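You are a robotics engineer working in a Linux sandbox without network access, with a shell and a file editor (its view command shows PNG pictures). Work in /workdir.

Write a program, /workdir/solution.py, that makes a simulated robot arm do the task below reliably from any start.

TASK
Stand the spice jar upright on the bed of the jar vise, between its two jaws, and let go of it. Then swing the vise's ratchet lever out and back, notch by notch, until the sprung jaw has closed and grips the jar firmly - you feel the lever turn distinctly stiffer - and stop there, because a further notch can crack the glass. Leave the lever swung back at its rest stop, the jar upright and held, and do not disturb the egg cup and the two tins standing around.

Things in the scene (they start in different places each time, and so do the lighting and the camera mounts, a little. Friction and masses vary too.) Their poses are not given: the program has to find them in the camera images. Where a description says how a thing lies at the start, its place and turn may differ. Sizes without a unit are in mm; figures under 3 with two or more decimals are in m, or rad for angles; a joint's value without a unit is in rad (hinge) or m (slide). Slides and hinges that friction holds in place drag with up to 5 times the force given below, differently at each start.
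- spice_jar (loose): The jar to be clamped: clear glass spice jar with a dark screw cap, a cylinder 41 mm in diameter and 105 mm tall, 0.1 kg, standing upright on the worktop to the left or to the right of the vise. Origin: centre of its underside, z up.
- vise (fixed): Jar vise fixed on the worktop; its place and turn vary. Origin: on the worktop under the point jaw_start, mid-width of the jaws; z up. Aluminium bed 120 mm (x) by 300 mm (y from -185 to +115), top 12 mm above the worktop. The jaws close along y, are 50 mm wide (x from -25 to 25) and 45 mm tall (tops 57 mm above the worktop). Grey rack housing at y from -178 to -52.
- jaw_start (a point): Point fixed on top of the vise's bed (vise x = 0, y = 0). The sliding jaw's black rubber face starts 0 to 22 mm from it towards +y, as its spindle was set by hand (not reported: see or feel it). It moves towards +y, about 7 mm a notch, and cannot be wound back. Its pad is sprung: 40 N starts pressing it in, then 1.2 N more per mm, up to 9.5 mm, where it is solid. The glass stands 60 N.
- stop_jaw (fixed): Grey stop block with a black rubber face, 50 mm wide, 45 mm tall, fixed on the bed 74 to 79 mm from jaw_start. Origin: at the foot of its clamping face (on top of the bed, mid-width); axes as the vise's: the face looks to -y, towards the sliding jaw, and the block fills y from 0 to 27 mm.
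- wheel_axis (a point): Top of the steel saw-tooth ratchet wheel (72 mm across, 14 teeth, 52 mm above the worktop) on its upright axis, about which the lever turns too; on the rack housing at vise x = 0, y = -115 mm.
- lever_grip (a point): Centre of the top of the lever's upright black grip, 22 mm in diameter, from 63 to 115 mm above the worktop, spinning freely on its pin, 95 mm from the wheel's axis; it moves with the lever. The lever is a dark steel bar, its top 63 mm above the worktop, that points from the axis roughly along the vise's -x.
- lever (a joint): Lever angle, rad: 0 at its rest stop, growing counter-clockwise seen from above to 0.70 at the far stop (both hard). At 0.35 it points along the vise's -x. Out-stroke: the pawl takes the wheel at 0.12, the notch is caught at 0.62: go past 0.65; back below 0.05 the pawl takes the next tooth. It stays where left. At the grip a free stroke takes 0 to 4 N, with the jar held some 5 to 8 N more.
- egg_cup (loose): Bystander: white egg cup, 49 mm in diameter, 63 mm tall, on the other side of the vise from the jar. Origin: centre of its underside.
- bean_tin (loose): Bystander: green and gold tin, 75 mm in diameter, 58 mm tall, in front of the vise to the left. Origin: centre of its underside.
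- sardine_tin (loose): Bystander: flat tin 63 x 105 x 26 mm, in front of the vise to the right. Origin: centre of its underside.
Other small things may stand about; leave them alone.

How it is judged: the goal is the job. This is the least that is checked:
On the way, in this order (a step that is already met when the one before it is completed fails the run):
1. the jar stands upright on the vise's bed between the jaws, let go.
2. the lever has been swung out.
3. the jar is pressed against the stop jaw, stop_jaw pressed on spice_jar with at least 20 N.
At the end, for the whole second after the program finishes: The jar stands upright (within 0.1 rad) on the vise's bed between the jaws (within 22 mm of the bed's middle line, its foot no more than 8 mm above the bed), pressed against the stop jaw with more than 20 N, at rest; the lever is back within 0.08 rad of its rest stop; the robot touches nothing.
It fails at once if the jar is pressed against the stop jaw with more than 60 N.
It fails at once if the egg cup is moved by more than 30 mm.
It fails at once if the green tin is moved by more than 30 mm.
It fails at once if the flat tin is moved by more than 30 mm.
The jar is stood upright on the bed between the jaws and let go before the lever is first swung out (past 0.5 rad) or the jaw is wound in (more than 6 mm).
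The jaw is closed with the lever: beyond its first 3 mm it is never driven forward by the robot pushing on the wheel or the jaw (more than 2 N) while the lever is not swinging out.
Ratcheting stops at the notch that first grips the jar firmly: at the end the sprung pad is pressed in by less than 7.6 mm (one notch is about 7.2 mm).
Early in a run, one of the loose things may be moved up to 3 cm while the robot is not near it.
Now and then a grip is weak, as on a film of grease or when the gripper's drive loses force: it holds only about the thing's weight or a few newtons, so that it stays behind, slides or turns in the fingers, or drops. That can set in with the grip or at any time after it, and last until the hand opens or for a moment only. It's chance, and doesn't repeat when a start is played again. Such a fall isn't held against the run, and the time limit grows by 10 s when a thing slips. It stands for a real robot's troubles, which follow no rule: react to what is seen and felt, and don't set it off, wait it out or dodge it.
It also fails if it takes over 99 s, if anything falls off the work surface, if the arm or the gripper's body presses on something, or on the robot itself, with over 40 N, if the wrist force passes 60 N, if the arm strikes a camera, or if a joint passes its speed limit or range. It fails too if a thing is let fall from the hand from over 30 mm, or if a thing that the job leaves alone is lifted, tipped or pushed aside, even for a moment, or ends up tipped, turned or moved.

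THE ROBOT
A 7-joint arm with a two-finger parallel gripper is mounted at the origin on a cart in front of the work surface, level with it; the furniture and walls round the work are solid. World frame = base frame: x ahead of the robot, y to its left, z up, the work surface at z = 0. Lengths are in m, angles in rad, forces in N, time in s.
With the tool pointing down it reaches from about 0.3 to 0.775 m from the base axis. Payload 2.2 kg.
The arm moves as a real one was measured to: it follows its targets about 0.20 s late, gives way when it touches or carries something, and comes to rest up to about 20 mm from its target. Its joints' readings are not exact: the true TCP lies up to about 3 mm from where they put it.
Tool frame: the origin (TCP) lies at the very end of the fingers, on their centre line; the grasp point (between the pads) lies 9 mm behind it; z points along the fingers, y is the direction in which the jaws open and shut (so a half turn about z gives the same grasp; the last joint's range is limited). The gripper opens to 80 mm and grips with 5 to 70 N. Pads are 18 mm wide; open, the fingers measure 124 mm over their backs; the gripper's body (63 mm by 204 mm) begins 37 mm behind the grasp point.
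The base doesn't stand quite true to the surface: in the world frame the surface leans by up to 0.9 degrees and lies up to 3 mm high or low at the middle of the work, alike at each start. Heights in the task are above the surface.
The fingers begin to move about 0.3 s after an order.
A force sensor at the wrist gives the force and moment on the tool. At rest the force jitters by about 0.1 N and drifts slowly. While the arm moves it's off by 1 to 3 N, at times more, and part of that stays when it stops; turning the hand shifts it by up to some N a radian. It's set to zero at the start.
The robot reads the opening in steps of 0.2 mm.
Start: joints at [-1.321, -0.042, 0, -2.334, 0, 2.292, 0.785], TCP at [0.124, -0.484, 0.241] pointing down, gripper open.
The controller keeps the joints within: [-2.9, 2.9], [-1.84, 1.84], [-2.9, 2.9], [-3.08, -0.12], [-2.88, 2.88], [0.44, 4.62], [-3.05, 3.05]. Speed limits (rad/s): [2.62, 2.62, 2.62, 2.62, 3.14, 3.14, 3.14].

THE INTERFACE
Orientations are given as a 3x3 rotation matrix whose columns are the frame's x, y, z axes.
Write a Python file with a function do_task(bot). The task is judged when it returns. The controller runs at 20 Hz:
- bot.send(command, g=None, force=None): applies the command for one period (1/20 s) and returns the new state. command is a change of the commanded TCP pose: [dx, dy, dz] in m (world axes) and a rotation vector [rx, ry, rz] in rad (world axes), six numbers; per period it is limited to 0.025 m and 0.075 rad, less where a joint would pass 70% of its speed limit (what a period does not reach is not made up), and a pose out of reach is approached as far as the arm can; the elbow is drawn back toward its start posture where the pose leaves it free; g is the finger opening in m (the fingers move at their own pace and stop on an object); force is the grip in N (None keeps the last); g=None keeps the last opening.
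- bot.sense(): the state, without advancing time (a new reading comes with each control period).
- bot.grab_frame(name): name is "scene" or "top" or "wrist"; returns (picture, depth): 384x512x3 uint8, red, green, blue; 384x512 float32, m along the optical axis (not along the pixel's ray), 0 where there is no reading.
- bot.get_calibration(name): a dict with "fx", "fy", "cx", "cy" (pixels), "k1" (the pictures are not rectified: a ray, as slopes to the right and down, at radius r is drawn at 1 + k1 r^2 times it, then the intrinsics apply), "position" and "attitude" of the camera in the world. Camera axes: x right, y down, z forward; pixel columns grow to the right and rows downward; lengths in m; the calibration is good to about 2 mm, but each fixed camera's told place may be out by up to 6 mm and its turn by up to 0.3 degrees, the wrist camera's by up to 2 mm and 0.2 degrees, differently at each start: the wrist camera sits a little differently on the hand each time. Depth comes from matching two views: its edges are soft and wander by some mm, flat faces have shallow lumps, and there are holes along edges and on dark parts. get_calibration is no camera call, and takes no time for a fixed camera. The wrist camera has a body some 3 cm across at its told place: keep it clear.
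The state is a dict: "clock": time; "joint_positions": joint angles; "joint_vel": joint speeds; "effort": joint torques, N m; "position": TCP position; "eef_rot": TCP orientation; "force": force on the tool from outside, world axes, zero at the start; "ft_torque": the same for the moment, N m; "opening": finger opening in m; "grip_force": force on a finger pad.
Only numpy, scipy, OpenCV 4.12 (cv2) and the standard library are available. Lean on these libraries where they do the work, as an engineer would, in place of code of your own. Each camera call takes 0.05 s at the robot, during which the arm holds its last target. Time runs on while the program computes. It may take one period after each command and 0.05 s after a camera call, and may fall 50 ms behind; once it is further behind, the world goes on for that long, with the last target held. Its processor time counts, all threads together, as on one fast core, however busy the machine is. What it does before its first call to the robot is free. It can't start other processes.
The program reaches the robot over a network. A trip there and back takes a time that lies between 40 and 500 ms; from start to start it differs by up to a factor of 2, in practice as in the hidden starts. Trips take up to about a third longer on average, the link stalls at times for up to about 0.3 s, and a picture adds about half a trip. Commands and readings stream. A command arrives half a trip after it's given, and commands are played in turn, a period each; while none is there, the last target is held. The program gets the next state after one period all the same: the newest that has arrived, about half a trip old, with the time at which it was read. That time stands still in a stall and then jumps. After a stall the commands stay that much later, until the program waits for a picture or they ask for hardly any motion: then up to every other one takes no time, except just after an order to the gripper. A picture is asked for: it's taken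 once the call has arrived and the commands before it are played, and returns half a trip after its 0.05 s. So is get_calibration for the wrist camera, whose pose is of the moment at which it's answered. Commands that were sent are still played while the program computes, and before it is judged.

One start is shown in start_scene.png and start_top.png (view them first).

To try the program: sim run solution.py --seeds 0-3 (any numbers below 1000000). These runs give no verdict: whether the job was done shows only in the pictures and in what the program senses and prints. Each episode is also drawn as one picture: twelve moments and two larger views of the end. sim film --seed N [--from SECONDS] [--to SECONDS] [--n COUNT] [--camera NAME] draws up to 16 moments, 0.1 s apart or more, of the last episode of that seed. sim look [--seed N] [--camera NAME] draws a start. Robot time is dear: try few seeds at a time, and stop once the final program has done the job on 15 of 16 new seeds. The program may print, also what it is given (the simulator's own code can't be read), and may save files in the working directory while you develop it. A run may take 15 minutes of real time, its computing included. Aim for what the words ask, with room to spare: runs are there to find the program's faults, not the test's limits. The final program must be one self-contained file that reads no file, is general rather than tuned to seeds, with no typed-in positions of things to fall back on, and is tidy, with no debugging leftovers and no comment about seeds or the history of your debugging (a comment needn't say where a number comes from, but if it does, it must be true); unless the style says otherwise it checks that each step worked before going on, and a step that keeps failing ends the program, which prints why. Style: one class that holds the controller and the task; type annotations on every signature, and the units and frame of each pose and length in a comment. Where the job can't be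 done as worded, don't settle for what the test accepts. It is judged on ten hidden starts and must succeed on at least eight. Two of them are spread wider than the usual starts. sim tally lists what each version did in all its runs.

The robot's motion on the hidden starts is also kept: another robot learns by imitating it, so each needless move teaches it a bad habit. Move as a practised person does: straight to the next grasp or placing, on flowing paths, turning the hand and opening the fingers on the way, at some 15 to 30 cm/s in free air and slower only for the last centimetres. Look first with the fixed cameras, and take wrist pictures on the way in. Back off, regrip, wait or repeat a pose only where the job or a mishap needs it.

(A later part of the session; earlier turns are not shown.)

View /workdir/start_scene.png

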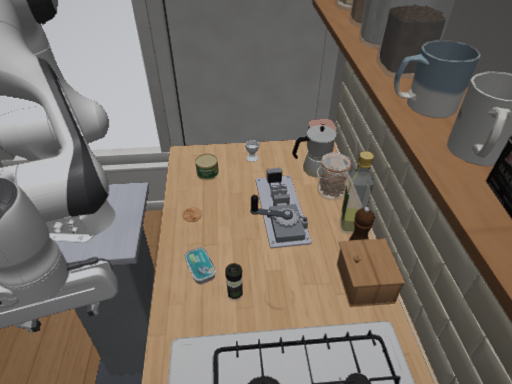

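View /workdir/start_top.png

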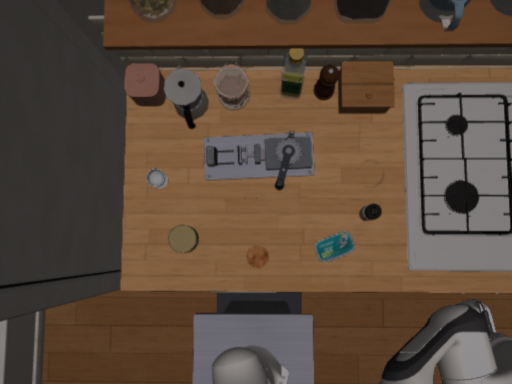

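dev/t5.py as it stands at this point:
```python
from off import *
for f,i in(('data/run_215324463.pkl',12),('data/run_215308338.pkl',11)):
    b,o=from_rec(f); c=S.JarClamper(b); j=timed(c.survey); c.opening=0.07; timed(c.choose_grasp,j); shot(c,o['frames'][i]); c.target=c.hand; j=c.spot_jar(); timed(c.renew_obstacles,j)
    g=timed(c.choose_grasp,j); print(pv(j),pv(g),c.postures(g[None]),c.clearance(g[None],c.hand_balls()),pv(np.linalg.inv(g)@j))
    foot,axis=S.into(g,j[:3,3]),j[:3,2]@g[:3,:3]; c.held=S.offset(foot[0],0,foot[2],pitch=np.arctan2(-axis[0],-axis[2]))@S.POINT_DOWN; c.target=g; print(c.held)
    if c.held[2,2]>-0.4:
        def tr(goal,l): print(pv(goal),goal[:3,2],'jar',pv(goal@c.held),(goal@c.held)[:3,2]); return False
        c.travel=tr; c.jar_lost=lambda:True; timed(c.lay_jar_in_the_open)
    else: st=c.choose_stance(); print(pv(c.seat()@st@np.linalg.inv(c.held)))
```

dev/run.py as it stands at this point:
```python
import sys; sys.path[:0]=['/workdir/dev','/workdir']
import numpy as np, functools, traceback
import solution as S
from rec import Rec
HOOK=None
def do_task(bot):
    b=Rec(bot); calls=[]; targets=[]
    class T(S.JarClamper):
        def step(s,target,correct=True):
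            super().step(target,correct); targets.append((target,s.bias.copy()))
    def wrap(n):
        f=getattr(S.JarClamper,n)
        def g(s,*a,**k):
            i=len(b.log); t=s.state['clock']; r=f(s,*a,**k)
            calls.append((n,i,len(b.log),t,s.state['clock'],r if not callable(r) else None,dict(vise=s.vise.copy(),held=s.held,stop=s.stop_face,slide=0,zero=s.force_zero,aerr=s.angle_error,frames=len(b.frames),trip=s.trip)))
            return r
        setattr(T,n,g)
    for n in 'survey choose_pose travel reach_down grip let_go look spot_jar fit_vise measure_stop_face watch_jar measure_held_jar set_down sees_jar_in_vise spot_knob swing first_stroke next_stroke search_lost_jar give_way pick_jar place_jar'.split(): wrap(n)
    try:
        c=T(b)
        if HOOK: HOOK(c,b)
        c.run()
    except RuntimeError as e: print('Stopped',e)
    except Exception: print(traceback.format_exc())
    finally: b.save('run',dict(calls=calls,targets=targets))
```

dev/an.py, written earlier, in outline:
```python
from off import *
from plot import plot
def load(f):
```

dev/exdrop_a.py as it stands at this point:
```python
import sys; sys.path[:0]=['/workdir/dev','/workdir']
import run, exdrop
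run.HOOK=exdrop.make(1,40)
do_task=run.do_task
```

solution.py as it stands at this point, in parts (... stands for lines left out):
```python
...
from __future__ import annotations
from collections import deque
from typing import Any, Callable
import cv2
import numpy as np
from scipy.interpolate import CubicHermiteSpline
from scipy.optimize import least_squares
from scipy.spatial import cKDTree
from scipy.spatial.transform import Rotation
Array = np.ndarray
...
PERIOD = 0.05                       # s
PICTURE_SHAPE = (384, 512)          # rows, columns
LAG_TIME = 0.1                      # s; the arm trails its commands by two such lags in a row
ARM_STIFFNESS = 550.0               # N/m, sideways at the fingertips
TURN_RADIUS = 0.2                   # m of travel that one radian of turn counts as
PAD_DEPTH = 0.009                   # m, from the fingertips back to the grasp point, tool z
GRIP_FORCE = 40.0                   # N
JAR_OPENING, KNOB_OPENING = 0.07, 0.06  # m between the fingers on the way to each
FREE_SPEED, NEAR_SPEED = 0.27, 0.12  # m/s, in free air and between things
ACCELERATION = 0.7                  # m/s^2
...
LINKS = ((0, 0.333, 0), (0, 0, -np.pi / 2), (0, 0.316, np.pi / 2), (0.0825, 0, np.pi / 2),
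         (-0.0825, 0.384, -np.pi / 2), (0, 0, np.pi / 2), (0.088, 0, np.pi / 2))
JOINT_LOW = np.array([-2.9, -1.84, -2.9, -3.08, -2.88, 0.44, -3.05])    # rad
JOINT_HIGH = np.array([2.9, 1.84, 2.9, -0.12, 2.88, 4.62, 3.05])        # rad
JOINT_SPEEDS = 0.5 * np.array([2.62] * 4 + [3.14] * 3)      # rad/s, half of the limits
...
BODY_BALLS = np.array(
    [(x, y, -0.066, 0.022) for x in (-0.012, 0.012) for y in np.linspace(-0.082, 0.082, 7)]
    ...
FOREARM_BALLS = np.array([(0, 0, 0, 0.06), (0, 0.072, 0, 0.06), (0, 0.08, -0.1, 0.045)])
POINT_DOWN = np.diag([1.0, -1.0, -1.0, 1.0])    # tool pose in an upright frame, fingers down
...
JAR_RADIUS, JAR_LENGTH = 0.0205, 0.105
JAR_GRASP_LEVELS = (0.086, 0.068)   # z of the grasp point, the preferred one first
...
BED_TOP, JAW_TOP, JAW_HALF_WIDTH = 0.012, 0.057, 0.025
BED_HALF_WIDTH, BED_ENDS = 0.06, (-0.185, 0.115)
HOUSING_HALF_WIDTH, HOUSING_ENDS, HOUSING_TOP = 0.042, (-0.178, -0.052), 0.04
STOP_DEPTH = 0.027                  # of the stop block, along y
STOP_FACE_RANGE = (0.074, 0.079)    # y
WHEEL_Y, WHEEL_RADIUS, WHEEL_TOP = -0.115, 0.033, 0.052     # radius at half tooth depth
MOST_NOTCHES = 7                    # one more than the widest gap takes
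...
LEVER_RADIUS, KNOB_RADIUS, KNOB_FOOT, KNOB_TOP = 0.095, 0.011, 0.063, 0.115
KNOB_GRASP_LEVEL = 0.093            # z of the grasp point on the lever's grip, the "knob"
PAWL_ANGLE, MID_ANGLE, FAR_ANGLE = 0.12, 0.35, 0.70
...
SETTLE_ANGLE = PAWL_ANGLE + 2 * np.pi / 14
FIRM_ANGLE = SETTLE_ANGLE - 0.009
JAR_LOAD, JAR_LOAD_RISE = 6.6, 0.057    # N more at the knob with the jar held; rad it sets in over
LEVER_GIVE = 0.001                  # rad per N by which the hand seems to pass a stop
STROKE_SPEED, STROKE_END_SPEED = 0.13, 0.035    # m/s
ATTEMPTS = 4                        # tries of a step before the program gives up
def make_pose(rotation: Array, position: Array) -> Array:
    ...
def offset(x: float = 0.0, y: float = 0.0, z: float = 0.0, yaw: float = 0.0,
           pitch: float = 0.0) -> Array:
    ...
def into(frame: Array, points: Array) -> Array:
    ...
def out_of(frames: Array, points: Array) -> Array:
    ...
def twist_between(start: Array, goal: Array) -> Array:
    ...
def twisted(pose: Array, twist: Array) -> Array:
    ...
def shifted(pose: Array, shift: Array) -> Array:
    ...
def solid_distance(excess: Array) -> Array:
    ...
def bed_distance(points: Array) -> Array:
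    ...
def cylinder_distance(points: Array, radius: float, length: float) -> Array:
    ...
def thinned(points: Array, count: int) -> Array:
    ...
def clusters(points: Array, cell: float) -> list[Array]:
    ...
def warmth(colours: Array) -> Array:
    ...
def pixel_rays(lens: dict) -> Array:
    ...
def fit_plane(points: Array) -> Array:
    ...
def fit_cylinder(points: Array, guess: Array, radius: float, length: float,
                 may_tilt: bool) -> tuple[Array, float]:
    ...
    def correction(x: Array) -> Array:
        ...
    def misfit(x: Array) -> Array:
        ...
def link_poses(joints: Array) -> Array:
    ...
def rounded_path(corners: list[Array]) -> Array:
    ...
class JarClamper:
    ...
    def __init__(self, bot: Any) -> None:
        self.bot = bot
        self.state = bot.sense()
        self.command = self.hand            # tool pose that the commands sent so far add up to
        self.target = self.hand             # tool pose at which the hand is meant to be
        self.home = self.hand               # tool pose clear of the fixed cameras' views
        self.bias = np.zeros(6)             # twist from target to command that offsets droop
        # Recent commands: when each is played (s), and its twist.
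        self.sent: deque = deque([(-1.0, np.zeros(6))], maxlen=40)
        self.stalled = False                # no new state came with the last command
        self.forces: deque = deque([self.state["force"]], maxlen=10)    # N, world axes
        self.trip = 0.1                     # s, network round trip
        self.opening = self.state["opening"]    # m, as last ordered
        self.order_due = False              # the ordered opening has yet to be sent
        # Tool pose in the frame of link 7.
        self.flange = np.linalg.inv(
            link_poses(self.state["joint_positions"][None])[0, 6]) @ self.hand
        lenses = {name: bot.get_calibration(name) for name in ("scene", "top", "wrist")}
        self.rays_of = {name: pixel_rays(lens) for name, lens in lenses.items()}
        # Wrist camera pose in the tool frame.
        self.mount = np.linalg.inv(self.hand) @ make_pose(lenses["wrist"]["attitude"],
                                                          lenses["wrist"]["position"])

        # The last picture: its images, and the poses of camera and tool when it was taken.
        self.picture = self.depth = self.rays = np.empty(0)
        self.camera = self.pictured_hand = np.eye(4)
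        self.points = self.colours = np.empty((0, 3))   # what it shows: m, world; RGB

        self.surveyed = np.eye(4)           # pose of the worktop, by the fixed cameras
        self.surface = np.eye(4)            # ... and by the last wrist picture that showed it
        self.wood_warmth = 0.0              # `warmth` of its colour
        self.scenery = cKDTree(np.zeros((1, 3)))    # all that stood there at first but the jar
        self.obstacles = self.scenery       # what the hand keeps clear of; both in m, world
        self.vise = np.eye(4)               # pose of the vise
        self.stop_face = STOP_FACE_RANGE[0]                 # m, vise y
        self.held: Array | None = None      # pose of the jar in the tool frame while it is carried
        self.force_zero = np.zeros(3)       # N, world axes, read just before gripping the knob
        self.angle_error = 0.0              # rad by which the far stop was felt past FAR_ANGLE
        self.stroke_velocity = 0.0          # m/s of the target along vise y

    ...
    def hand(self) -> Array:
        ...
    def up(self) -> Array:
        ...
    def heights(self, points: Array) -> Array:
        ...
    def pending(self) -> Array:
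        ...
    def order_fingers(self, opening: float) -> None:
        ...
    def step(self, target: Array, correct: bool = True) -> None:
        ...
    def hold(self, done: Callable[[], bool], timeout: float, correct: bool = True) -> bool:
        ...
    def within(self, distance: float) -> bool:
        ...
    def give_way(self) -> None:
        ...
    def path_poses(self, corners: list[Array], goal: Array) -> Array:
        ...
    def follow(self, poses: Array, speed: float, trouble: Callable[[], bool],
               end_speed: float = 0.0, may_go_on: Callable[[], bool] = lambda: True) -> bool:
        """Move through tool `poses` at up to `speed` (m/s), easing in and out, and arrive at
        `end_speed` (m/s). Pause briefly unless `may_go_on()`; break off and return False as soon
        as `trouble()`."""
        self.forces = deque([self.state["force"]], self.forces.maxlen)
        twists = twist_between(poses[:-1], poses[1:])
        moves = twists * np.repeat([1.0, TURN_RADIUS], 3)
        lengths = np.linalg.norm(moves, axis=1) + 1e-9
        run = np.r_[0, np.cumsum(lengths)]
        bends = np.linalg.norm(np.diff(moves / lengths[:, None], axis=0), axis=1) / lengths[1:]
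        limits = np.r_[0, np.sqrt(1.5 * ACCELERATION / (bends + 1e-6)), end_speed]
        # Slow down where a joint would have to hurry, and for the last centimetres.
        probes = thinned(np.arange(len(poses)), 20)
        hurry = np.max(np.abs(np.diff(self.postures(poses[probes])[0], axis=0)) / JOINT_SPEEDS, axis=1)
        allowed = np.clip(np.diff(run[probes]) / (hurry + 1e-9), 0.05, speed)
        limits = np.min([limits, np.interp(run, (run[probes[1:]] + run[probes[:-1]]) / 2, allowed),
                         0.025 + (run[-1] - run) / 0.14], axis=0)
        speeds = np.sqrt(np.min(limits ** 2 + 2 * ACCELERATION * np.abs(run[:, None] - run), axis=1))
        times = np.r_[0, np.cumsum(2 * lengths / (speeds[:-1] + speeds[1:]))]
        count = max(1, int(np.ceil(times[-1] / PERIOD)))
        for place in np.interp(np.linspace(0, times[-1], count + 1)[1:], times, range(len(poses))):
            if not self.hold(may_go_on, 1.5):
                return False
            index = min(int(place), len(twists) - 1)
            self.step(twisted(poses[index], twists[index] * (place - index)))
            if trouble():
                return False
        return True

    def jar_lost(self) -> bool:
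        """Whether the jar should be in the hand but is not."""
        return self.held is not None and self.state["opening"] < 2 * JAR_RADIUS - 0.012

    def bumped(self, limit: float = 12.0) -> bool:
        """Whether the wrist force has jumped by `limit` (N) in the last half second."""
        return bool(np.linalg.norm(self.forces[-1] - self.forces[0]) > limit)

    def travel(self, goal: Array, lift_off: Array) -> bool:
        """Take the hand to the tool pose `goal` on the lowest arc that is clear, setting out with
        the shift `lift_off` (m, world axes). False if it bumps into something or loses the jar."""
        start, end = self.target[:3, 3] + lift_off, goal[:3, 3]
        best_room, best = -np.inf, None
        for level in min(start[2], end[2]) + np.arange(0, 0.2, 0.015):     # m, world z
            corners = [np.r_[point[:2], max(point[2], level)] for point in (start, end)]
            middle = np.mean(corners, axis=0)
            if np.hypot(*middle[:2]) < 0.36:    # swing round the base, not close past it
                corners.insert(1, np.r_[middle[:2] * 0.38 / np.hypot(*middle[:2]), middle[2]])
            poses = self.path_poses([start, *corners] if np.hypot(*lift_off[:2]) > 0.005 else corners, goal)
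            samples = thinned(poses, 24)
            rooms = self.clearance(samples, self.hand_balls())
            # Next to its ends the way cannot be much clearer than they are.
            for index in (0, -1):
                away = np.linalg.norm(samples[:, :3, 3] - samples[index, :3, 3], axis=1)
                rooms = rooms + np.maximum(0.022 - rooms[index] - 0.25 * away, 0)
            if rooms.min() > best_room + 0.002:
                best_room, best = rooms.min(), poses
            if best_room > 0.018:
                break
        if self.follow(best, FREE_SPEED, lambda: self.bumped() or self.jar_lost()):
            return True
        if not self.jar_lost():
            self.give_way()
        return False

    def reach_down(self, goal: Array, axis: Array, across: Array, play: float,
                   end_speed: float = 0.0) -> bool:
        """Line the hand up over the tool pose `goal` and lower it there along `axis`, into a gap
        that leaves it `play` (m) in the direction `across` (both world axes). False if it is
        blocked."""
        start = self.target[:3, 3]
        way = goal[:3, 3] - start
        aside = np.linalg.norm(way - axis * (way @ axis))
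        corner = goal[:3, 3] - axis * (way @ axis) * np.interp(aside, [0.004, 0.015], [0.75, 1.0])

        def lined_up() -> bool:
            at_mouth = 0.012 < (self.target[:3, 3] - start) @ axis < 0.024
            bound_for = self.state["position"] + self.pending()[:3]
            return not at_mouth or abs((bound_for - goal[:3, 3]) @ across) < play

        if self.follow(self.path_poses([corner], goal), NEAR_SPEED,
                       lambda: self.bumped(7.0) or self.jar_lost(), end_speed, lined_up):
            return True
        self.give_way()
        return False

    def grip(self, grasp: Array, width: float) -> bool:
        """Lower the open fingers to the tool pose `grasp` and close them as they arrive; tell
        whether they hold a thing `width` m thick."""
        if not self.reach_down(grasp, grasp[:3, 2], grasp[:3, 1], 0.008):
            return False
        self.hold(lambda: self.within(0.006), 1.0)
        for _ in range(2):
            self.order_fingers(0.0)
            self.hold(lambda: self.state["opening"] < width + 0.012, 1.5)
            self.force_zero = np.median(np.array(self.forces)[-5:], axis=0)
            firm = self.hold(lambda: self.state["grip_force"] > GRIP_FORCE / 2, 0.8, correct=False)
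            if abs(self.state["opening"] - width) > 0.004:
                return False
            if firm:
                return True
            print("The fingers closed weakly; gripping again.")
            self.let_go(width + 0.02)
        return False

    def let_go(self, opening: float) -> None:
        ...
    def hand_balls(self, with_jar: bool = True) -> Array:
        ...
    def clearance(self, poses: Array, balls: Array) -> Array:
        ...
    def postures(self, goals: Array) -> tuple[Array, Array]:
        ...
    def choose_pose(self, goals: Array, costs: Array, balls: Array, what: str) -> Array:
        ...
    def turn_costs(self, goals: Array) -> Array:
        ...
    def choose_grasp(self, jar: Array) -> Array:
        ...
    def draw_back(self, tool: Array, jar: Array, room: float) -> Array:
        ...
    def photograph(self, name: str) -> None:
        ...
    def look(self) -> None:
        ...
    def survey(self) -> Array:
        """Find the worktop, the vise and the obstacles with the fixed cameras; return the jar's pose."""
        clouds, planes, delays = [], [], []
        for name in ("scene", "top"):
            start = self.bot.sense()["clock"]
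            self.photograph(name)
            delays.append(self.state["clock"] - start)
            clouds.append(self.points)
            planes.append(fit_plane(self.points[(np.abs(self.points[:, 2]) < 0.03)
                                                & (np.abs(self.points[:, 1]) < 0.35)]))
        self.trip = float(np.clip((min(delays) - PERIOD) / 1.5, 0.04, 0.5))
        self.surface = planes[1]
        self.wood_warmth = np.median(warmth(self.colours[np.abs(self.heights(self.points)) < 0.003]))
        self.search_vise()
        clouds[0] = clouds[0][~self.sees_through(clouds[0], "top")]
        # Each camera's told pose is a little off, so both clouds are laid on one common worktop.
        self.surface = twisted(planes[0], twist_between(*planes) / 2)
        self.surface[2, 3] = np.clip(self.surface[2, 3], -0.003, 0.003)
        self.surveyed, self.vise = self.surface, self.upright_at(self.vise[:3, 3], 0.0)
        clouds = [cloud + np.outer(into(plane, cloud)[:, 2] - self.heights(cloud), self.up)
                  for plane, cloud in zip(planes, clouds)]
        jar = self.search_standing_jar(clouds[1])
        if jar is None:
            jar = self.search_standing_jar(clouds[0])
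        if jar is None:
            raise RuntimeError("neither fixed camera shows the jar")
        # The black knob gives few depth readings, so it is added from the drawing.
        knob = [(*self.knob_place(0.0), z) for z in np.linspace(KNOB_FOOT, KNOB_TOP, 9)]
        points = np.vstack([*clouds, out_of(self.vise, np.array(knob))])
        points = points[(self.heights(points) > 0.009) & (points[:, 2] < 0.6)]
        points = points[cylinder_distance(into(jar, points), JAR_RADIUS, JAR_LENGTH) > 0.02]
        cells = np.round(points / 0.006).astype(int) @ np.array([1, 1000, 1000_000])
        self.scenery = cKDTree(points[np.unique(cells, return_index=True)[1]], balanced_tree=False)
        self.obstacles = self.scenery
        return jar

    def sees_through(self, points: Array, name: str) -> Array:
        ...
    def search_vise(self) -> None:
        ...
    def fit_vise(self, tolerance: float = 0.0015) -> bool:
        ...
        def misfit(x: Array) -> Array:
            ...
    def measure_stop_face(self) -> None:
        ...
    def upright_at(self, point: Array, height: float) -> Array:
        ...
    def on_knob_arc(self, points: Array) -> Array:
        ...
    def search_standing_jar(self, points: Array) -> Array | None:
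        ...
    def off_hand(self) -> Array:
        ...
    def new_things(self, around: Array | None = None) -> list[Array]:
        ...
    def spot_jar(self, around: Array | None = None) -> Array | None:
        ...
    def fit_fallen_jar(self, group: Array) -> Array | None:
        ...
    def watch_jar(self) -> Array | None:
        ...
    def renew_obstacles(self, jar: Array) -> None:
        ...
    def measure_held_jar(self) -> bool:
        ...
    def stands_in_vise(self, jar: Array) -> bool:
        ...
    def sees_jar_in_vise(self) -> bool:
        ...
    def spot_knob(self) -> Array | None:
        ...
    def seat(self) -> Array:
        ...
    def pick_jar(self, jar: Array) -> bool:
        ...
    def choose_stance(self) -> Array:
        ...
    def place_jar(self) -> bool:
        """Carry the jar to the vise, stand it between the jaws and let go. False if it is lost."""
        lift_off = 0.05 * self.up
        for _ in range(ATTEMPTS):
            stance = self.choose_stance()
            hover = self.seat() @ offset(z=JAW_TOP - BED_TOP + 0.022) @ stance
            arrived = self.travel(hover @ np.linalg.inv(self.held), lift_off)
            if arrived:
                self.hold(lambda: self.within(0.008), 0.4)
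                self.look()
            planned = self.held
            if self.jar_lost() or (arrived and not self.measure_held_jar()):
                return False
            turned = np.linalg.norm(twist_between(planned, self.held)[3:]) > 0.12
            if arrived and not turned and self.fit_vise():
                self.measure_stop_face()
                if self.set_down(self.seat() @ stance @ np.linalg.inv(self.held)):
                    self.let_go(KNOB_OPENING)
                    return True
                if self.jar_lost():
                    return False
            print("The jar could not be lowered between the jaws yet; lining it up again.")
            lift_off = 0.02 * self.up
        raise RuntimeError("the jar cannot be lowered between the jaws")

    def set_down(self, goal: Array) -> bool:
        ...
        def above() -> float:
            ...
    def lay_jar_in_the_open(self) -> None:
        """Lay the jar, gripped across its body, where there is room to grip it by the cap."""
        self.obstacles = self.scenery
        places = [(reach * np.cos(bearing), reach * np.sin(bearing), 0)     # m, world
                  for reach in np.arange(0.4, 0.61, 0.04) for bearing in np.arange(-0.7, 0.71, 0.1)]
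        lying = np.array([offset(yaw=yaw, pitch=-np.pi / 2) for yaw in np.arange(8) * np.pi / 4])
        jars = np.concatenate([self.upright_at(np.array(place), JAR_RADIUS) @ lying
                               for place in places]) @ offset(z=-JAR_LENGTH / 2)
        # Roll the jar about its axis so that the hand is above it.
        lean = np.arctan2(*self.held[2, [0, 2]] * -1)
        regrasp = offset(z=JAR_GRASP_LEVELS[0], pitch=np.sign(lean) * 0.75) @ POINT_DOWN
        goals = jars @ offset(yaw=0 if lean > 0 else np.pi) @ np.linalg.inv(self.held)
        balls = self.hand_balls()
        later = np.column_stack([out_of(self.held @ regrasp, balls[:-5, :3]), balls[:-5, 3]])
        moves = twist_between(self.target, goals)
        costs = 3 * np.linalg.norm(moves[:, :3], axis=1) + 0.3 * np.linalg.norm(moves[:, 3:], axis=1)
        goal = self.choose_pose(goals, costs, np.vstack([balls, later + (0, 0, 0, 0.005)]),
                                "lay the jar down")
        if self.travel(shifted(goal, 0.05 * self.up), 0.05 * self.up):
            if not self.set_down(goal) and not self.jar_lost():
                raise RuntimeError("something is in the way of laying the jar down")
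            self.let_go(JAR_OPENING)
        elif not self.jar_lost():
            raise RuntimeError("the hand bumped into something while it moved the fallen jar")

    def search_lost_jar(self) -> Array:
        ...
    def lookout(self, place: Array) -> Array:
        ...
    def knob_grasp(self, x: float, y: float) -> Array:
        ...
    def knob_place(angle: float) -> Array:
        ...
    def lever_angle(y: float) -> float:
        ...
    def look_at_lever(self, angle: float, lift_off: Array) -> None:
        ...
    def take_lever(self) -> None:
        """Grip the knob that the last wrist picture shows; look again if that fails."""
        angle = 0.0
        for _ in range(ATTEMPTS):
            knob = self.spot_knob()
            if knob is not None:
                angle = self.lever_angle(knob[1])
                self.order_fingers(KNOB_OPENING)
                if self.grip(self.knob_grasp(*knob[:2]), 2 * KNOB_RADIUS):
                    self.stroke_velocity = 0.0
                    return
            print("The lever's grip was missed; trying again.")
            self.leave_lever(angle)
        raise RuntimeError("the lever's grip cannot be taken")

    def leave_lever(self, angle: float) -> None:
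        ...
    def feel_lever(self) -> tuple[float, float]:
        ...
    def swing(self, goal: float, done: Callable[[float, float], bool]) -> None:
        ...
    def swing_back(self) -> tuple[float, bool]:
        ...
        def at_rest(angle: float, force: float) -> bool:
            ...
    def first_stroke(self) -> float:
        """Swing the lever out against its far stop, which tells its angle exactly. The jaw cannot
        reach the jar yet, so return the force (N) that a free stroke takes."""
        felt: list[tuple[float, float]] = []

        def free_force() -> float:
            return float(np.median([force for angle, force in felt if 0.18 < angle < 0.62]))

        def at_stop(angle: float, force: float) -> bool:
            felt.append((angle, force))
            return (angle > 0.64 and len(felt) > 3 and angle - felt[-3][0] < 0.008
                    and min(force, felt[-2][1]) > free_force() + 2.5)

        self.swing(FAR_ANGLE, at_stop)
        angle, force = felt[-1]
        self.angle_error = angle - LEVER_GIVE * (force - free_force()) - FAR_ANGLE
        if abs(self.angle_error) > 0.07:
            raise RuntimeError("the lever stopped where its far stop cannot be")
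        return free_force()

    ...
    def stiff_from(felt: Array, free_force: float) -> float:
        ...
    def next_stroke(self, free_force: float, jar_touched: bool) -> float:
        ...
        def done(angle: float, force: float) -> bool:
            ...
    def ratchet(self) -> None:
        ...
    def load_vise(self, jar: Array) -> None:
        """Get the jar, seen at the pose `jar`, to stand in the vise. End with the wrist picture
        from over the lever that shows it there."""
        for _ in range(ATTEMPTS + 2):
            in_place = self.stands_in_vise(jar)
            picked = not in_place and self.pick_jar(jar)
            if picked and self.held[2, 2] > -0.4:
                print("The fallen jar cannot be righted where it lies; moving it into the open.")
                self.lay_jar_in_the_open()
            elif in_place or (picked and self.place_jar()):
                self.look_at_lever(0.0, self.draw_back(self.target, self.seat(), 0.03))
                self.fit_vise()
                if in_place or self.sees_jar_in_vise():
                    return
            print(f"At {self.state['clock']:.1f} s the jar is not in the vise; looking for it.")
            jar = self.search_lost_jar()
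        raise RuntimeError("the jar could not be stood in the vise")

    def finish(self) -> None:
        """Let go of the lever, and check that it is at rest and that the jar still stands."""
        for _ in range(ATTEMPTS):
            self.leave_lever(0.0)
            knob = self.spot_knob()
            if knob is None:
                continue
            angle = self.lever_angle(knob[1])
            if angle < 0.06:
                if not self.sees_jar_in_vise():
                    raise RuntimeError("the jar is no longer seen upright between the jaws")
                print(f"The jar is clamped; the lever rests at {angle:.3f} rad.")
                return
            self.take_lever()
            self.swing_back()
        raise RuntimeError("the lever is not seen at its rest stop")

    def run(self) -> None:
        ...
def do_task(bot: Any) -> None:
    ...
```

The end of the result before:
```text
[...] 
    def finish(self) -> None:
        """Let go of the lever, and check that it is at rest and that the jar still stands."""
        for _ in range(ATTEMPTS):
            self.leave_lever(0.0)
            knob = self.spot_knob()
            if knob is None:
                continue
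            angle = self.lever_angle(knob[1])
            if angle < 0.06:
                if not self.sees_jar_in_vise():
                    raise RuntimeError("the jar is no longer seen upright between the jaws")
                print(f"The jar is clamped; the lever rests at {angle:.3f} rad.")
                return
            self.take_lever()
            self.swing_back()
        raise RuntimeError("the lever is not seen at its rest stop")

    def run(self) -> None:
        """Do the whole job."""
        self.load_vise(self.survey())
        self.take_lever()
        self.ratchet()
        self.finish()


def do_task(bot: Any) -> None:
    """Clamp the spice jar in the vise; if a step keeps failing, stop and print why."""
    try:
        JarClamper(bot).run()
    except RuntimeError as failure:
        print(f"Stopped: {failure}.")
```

```bash
cd /workdir; python3 - <<'E'
s=open('solution.py').read()
def rep(x,y):
    global s
    assert s.count(x)==1,(s.count(x),x)
    s=s.replace(x,y)
def between(a,b,new):
    global s
    i=s.index(a); j=s.index(b,i); s=s[:i]+new+s[j:]
between("    def bumped(","    def travel(",'''    def bumped(self) -> bool:
        """Whether the wrist force has jumped in the last half second, more than turning explains."""
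        return bool(np.linalg.norm(self.forces[-1] - self.forces[0]) > 12)

    def blocked(self) -> bool:
        """Whether something has been pushing on the hand since its last move began."""
        return bool(np.linalg.norm(self.state["force"] - self.force_at_outset) > 7)

''')
rep('''        self.forces = deque([self.state["force"]], self.forces.maxlen)
''','''        self.force_at_outset = self.state["force"]
        self.forces = deque([self.force_at_outset], self.forces.maxlen)
''')
rep("        self.trip = 0.1 ","        self.force_at_outset = np.zeros(3)  # N, world axes, when the last move began\n        self.trip = 0.1 ")
rep("self.bumped(7.0)","self.blocked()")
rep('''        self.hold(lambda: self.within(0.006), 1.0)
''','''        self.hold(lambda: self.within(0.006) or self.blocked(), 1.0)
        if self.blocked():
            self.give_way()
            return False
''')
rep("        lift_off = 0.05 * self.up\n","        lift_off = 0.08 * self.up       # m, over any low thing, even one that has been moved\n")
rep("angle > 0.64 and len","angle > 0.59 and len"); rep("0.18 < angle < 0.62","0.15 < angle < 0.59"); rep("abs(self.angle_error) > 0.07","abs(self.angle_error) > 0.11")
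rep("            angle = self.lever_angle(knob[1])\n            if angle < 0.06","            angle = self.lever_angle(knob[1]) - self.angle_error\n            if angle < 0.06")
rep('''            poses = self.path_poses([start, *corners] if np.hypot(*lift_off[:2]) > 0.005 else corners, goal)
''','''            if np.hypot(*lift_off[:2]) > 0.005:
                corners.insert(0, start)
            poses = self.path_poses(corners, goal)
''')
between("        # Roll the jar about its axis so","        moves = twist_between",'''        side = -np.sign(self.held[2, 0])    # the hand is on this side of the jar, along jar x
        goals = jars @ offset(yaw=0 if side > 0 else np.pi) @ np.linalg.inv(self.held)
        # Leave room, too, for the hand as it will come back, leaning over the cap.
        regrasp = self.held @ offset(z=JAR_GRASP_LEVELS[0], pitch=side * 0.75) @ POINT_DOWN
        later = self.hand_balls(False) + (0, 0, 0, 0.005)
        later[:, :3] = out_of(regrasp, later[:, :3])
''')
rep('''np.vstack([balls, later + (0, 0, 0, 0.005)]),
                                "lay the jar down")''','''np.vstack([self.hand_balls(), later]),
                                "lay the jar down")''')
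rep("self.travel(shifted(goal, 0.05 * self.up), 0.05 * self.up)","self.travel(shifted(goal, 0.05 * self.up), 0.08 * self.up)")
rep('''            if picked and self.held[2, 2] > -0.4:
''','''            if picked and self.held[2, 2] > -0.4:   # gripped across its body
''')
rep("        self.stop_face = STOP_FACE_RANGE[0]                 # m, vise y","        self.stop_face = STOP_FACE_RANGE[0]     # m, vise y; the nearest it can be until it is seen")
rep("so it is added from the drawing.","so it is added from its known size.")
rep("1000_000","1_000_000")
open('solution.py','w').write(s)
E
awk 'length>100{print FILENAME": "FNR": "length}' solution.py | wc -l; OMP_NUM_THREADS=1 python3 dev/t5.py 2>/dev/null | grep jar; sim run dev/run.py --seeds 10-17
```

```text
17
[ 486.338 -225.599   65.305   -2.473   -0.011    3.142] [-0.0088 -0.0069 -0.9999] jar [ 498.184 -216.237   74.138   -2.478    1.56    -0.006] [-0.7845 -0.62    0.0111]
   [lay_jar_in_the_open 267 ms]   [survey 370 ms]   [choose_grasp 20 ms]   [renew_obstacles 27 ms]   [choose_grasp 73 ms][ 631.344 -423.806   28.263    1.001   -1.516   -3.069] [ 659.339 -376.851   16.952    1.151   -0.235    2.877] (array([[-0.6886,  0.9881,  0.1753, -1.4345,  0.2596,  2.6241, -1.1544]]), array([ True])) [0.0112] [-50.155   0.    -24.515   0.737   1.175   0.697]
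[ 432.734 -293.103   68.073   -0.05    -0.287    3.131] [ 0.2824 -0.0248 -0.959 ] jar [ 377.77  -290.1     77.372   -2.516    1.554   -2.464] [ 0.9985 -0.0529 -0.0127]
   [lay_jar_in_the_open 252 ms]
seed 10: ran (22.14 s, 0.32 s of it while the program computed)
  peaks (forces smoothed over 0.04 s; joint_speed as a share of its limit): {'wrist_N': 16.37, 'joint_speed': 0.21}
  printed:
    Notch 2: stiff from 0.554 rad.
    The jar is clamped; the lever rests at -0.000 rad.
    saved /workdir/data/run_215925207.pkl
seed 11: ran (26.25 s, 0.29 s of it while the program computed)
  peaks (forces smoothed over 0.04 s; joint_speed as a share of its limit): {'wrist_N': 17.47, 'joint_speed': 0.28}
  printed:
    Notch 2: free.
    Notch 3: free.
    Notch 4: stiff from 0.354 rad.
    The jar is clamped; the lever rests at 0.019 rad.
    saved /workdir/data/run_215924611.pkl
seed 12: ran (24.33 s, 0.28 s of it while the program computed)
  peaks (forces smoothed over 0.04 s; joint_speed as a share of its limit): {'wrist_N': 17.92, 'joint_speed': 0.23}
  printed:
    Notch 2: free.
    Notch 3: stiff from 0.276 rad.
    The jar is clamped; the lever rests at 0.010 rad.
    saved /workdir/data/run_215922326.pkl
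seed 13: ran (30.69 s, 0.22 s of it while the program computed)
  peaks (forces smoothed over 0.04 s; joint_speed as a share of its limit): {'wrist_N': 20.93, 'joint_speed': 0.2}
  printed:
    At 6.0 s the jar is not in the vise; looking for it.
    Notch 2: free.
    Notch 3: stiff from 0.330 rad.
    The jar is clamped; the lever rests at 0.023 rad.
    saved /workdir/data/run_215944260.pkl
seed 14: ran (31.98 s, 0.56 s of it while the program computed)
  peaks (forces smoothed over 0.04 s; joint_speed as a share of its limit): {'wrist_N': 16.06, 'joint_speed': 0.26}
  printed:
    At 6.6 s the jar is not in the vise; looking for it.
    Notch 2: free.
    Notch 3: free.
    Notch 4: stiff from 0.322 rad.
    The jar is clamped; the lever rests at 0.017 rad.
    saved /workdir/data/run_215991024.pkl
seed 15: ran (20.95 s, 0.23 s of it while the program computed)
  peaks (forces smoothed over 0.04 s; joint_speed as a share of its limit): {'wrist_N': 17.58, 'joint_speed': 0.25}
  printed:
    Notch 2: stiff from 0.558 rad.
    The jar is clamped; the lever rests at -0.006 rad.
    saved /workdir/data/run_215962144.pkl
seed 16: ran (24.87 s, 0.49 s of it while the program computed)
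  peaks (forces smoothed over 0.04 s; joint_speed as a share of its limit): {'wrist_N': 16.95, 'joint_speed': 0.27}
  printed:
    Notch 2: free.
    Notch 3: stiff from 0.378 rad.
    The jar is clamped; the lever rests at 0.013 rad.
    saved /workdir/data/run_215969088.pkl
seed 17: ran (35.58 s, 0.33 s of it while the program computed)
  peaks (forces smoothed over 0.04 s; joint_speed as a share of its limit): {'wrist_N': 18.49, 'joint_speed': 0.23}
  printed:
    Notch 2: free.
    Notch 3: free.
    Notch 4: free.
    Notch 5: stiff from 0.577 rad.
    Notch 6: stiff from 0.134 rad.
    The jar is clamped; the lever rests at 0.007 rad.
    saved /workdir/data/run_216003986.pkl
seed 10 drawn, picture: /workdir/pics/film_29_10.png
seed 11 drawn, picture: /workdir/pics/film_29_11.png
seed 12 drawn, picture: /workdir/pics/film_29_12.png
seed 13 drawn, picture: /workdir/pics/film_29_13.png
seed 14 drawn, picture: /workdir/pics/film_29_14.png
seed 15 drawn, picture: /workdir/pics/film_29_15.png
seed 16 drawn, picture: /workdir/pics/film_29_16.png
seed 17 drawn, picture: /workdir/pics/film_29_17.png
8 run
```

```bash
cd /workdir; for f in 215944260 215991024; do python3 dev/an.py data/run_$f.pkl 2>/dev/null | sed -n 1,24p | cut -c1-120; python3 - <<E
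import sys; sys.path.insert(0,'/workdir/dev')
from an import *
o,g=load('data/run_$f.pkl'); t=g('clock'); m=(t>4.6)&(t<7.4); print(np.c_[t,g('opening')*1e3,g('grip_force'),g('position')*1e3,g('force')][m][::2].round(1))
E
done; sim tally | tail -12; sim film --seed 13 --from 4.6 --to 7.6 --n 12 --camera wrist;  sim film --seed 14 --from 5 --to 8 --n 12 --camera wrist
```

```text
  0.00   0.47 survey           [ 572.962 -263.833    1.172   -0.105    0.006    0.001] [551.469  -9.813   1.728  -0.105 
  0.47   5.31 pick_jar         True [-2.045  0.    77.343  0.     0.002  3.142]
  0.47   3.34 travel           True [22.4  5.8 -4.8]
  0.47   0.47 fit_vise         True [551.479  -9.815   2.846  -0.105   0.006   0.001]
  0.47   0.47 choose_pose      [ 573.433 -263.966   78.171   -0.105    0.006   -3.141] 
  3.34   3.56 look             None 
  3.56   5.31 grip             True [-1.9  2.8 -0.4]
  3.56   4.40 reach_down       True [  6.1   3.7 -23.1]
  3.56   3.56 spot_jar         [ 559.814 -298.314    4.304   -0.105    0.01    -0.013] 
  5.31   6.01 travel           False [-7.3 42.1 58.8]
  5.31   6.01 place_jar        False 
  5.31   5.31 choose_pose      [559.65   38.744  89.923  -0.105   0.012   3.129] 
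  6.01   6.94 search_lost_jar  [ 559.033 -303.244    5.004   -0.105    0.011   -0.013] 
  6.36   6.94 watch_jar        [ 559.033 -303.244    5.004   -0.105    0.011   -0.013] 
  6.36   6.58 look             None 
  6.58   6.58 spot_jar         [ 558.83  -303.255    5.124   -0.105    0.011   -0.013] 
  6.72   6.94 look             None 
  6.94   9.46 pick_jar         True [-1.344  0.    80.053  0.    -0.001  3.142]
  6.94   7.69 travel           True [ 12.  -18.5 -24.6]
  6.94   6.94 spot_jar         [ 559.033 -303.244    5.004   -0.105    0.011   -0.013] 
  6.94   6.94 choose_pose      [ 559.954 -302.339   81.993   -0.105    0.011    3.129] 
  7.69   7.90 look             None 
  7.90   9.46 grip             True [-1.2  0.9 -3. ]
  7.90   8.56 reach_down       True [  2.5  -5.1 -26.3]
[[   4.6   70.1    0.   556.4 -296.5   83.6    1.5   -2.5   -0.2]
 [   4.7   70.1    0.   558.6 -295.1   79.8    1.2   -2.4   -0.3]
 [   4.8   70.1    0.   560.6 -295.    79.6    1.8   -2.4    0.1]
 [   4.9   70.1    0.   562.2 -296.2   80.7    2.1   -2.3    0. ]
 [   5.    68.4    0.   562.9 -297.9   81.6    1.5   -2.5    0.4]
 [   5.1   59.9    0.   562.9 -299.3   81.8    1.5   -2.4    0.3]
 [   5.2   50.2    0.   562.6 -300.2   81.8    1.4   -2.     0.6]
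 [   5.3   40.2   26.   562.6 -300.2   81.7    1.8   -2.7   -0.6]
 [   5.4   40.    40.   562.7 -300.2   81.6    1.    -2.5    1.6]
 [   5.5   40.    40.   562.9 -300.3   81.6    1.2   -2.2    1.2]
 [   5.6   40.6    3.   563.  -299.9   81.5    1.3   -2.6    0.6]
 [   5.7   40.8    2.7  563.6 -299.5   82.5    1.6   -2.4   -1. ]
 [   5.8   40.6    2.7  565.8 -300.    88.5    1.4   -1.9   -1. ]
 [   5.9   40.     2.6  567.5 -300.5  102.1    0.6   -2.2   -0.3]
 [   6.    24.6    0.   568.7 -300.1  123.2    1.7   -2.2    0.1]
 [   6.1    5.6    0.   570.2 -296.2  147.2    2.2   -2.9    0.4]
 [   6.2    0.9    0.   572.2 -286.6  166.2    2.1   -2.8    1.8]
 [   6.3    0.5    0.   573.2 -271.1  180.5    2.1   -1.1    1.3]
 [   6.6   16.9    0.   565.2 -259.4  188.1    1.7   -2.4   -0.2]
 [   6.7   26.9    0.   563.2 -260.3  187.3    1.4   -3.    -0. ]
 [   7.    58.6    0.   561.4 -260.9  187.5    2.2   -3.1    0.2]
 [   7.1   67.2    0.   561.3 -260.8  188.3    2.3   -2.3    0.1]
 [   7.2   69.7    0.   561.3 -260.9  188.6    2.1   -2.3    0.4]
 [   7.3   69.9    0.   560.1 -261.9  188.     2.3   -2.2    0.7]]
  0.00   0.62 survey           [ 623.563 -246.099    0.736    0.162    0.013    0.002] [532.487  50.798   2.441   0.162 
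  0.62   5.81 pick_jar         True [-3.399  0.    77.516  0.     0.     3.142]
  0.62   3.88 travel           True [23.2  6.  -4.7]
  0.62   0.62 fit_vise         True [532.44   50.806  -1.351   0.162   0.013   0.002]
  0.62   0.62 choose_pose      [ 624.613 -246.113   77.729    0.162    0.013   -3.139] 
  3.88   4.11 look             None 
  4.11   5.81 grip             True [-3.6  0.8 -0.5]
  4.11   4.91 reach_down       True [  4.9   0.7 -22.1]
  4.11   4.11 spot_jar         [ 646.929 -259.764    1.708    0.162    0.013   -0.007] 
  5.81   6.62 travel           False [-24.6  51.5  48.5]
  5.81   6.62 place_jar        False 
  5.81   5.81 choose_pose      [529.127  99.472  89.107   0.162   0.013   3.135] 
  6.62   7.66 search_lost_jar  [ 647.896 -265.241    2.558    0.162    0.013   -0.007] 
  7.08   7.66 watch_jar        [ 647.896 -265.241    2.558    0.162    0.013   -0.007] 
  7.08   7.30 look             None 
  7.30   7.30 spot_jar         [ 647.779 -265.336    2.704    0.162    0.013   -0.007] 
  7.44   7.66 look             None 
  7.66  10.28 pick_jar         True [-1.346  0.    80.222  0.    -0.002  3.142]
  7.66   8.46 travel           True [ 21.1 -20.3 -23.3]
  7.66   7.66 spot_jar         [ 647.896 -265.241    2.558    0.162    0.013   -0.007] 
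  7.66   7.66 choose_pose      [ 648.782 -264.573   79.55     0.162    0.013    3.135] 
  8.46   8.68 look             None 
  8.68  10.28 grip             True [-1.3  0.6 -3.2]
  8.68   9.32 reach_down       True [  2.7  -4.9 -26.8]
[[   4.6   70.1    0.   635.8 -260.   125.7    0.9    0.4    0.7]
 [   4.8   70.1    0.   641.5 -261.1  119.1    1.5    0.3    0.8]
 [   4.9   70.1    0.   642.8 -260.4  107.4    0.2    1.1    0.2]
 [   5.    70.1    0.   643.1 -259.3   94.5    0.1    0.5   -0.8]
 [   5.1   70.1    0.   643.6 -258.8   84.2    1.    -0.1   -1.1]
 [   5.2   70.1    0.   644.5 -258.8   78.9    1.     0.3   -0.8]
 [   5.2   70.1    0.   646.  -259.3   77.2    0.9    0.6   -0.4]
 [   5.4   70.1    0.   648.  -259.9   78.1    0.7   -0.1   -0.6]
 [   5.5   68.4    0.   649.7 -260.3   79.1    0.7    0.1   -0.2]
 [   5.6   59.9    0.   650.7 -260.3   79.4    0.7   -0.1   -0.4]
 [   5.7   50.2    0.   651.1 -260.2   79.4    0.5    0.4   -0.9]
 [   5.8   41.     0.1  651.3 -260.    79.3    0.7    0.6   -0.3]
 [   6.    40.4   16.8  651.7 -260.    79.1    0.9    0.3    1.1]
 [   6.1   40.8    3.1  651.6 -260.    79.     0.6   -0.     0.2]
 [   6.2   40.8    3.   651.6 -260.    78.9    0.7    0.1    0. ]
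 [   6.3   40.8    3.   651.6 -260.1   79.2    0.2    0.8   -0.5]
 [   6.4   40.6    3.   652.8 -260.5   82.8    0.3    0.5   -2.2]
 [   6.5   40.6    3.   655.1 -261.5   93.3    1.     1.3   -0.9]
 [   6.6   36.     0.   656.4 -261.6  109.9    1.1   -0.1   -0.4]
 [   6.7   16.     0.   657.7 -259.   132.1    1.5    0.2    0.6]
 [   6.8    2.4    0.   656.8 -249.2  151.7    1.    -1.2    0.5]
 [   6.9    0.5    0.   652.7 -230.2  165.1    0.5    0.6   -0.2]
 [   7.     0.5    0.   648.2 -215.7  171.6    0.2    2.4    0.2]
 [   7.1    2.     0.   643.7 -209.9  175.8    0.6    1.1   -0.4]]
version 1, dev/cap.py: 4 runs, on seeds 0-3; peak wrist force 0 N, highest fall 0 mm, largest shift of a thing to be left alone 0 mm
version 2, dev/ex1.py: 1 runs, on seeds 0; peak wrist force 23 N, highest fall 0 mm, largest shift of a thing to be left alone 0 mm
version 3, dev/run.py: 2 runs, on seeds 0-1; peak wrist force 17 N, highest fall 0 mm, largest shift of a thing to be left alone 0 mm
version 4, dev/exlag.py: 1 runs, on seeds 1; peak wrist force 20 N, highest fall 0 mm, largest shift of a thing to be left alone 0 mm
version 5, dev/run.py: 14 runs, on seeds 2-7,10-17; peak wrist force 21 N, highest fall 0 mm, largest shift of a thing to be left alone 0 mm
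version 6, dev/exdrop_a.py: 1 runs, on seeds 4; peak wrist force 18 N, highest fall 2 mm, largest shift of a thing to be left alone 0 mm
version 7, dev/exdrop_b.py: 4 runs, on seeds 6-7; peak wrist force 16 N, highest fall 90 mm, largest shift of a thing to be left alone 0 mm
version 8, dev/exdrop_c.py: 2 runs, on seeds 8-9; peak wrist force 24 N, highest fall 56 mm, largest shift of a thing to be left alone 0 mm
The program as it stands hasn't run.
picture: /workdir/pics/part_1_13.png
picture: /workdir/pics/part_2_14.png
```

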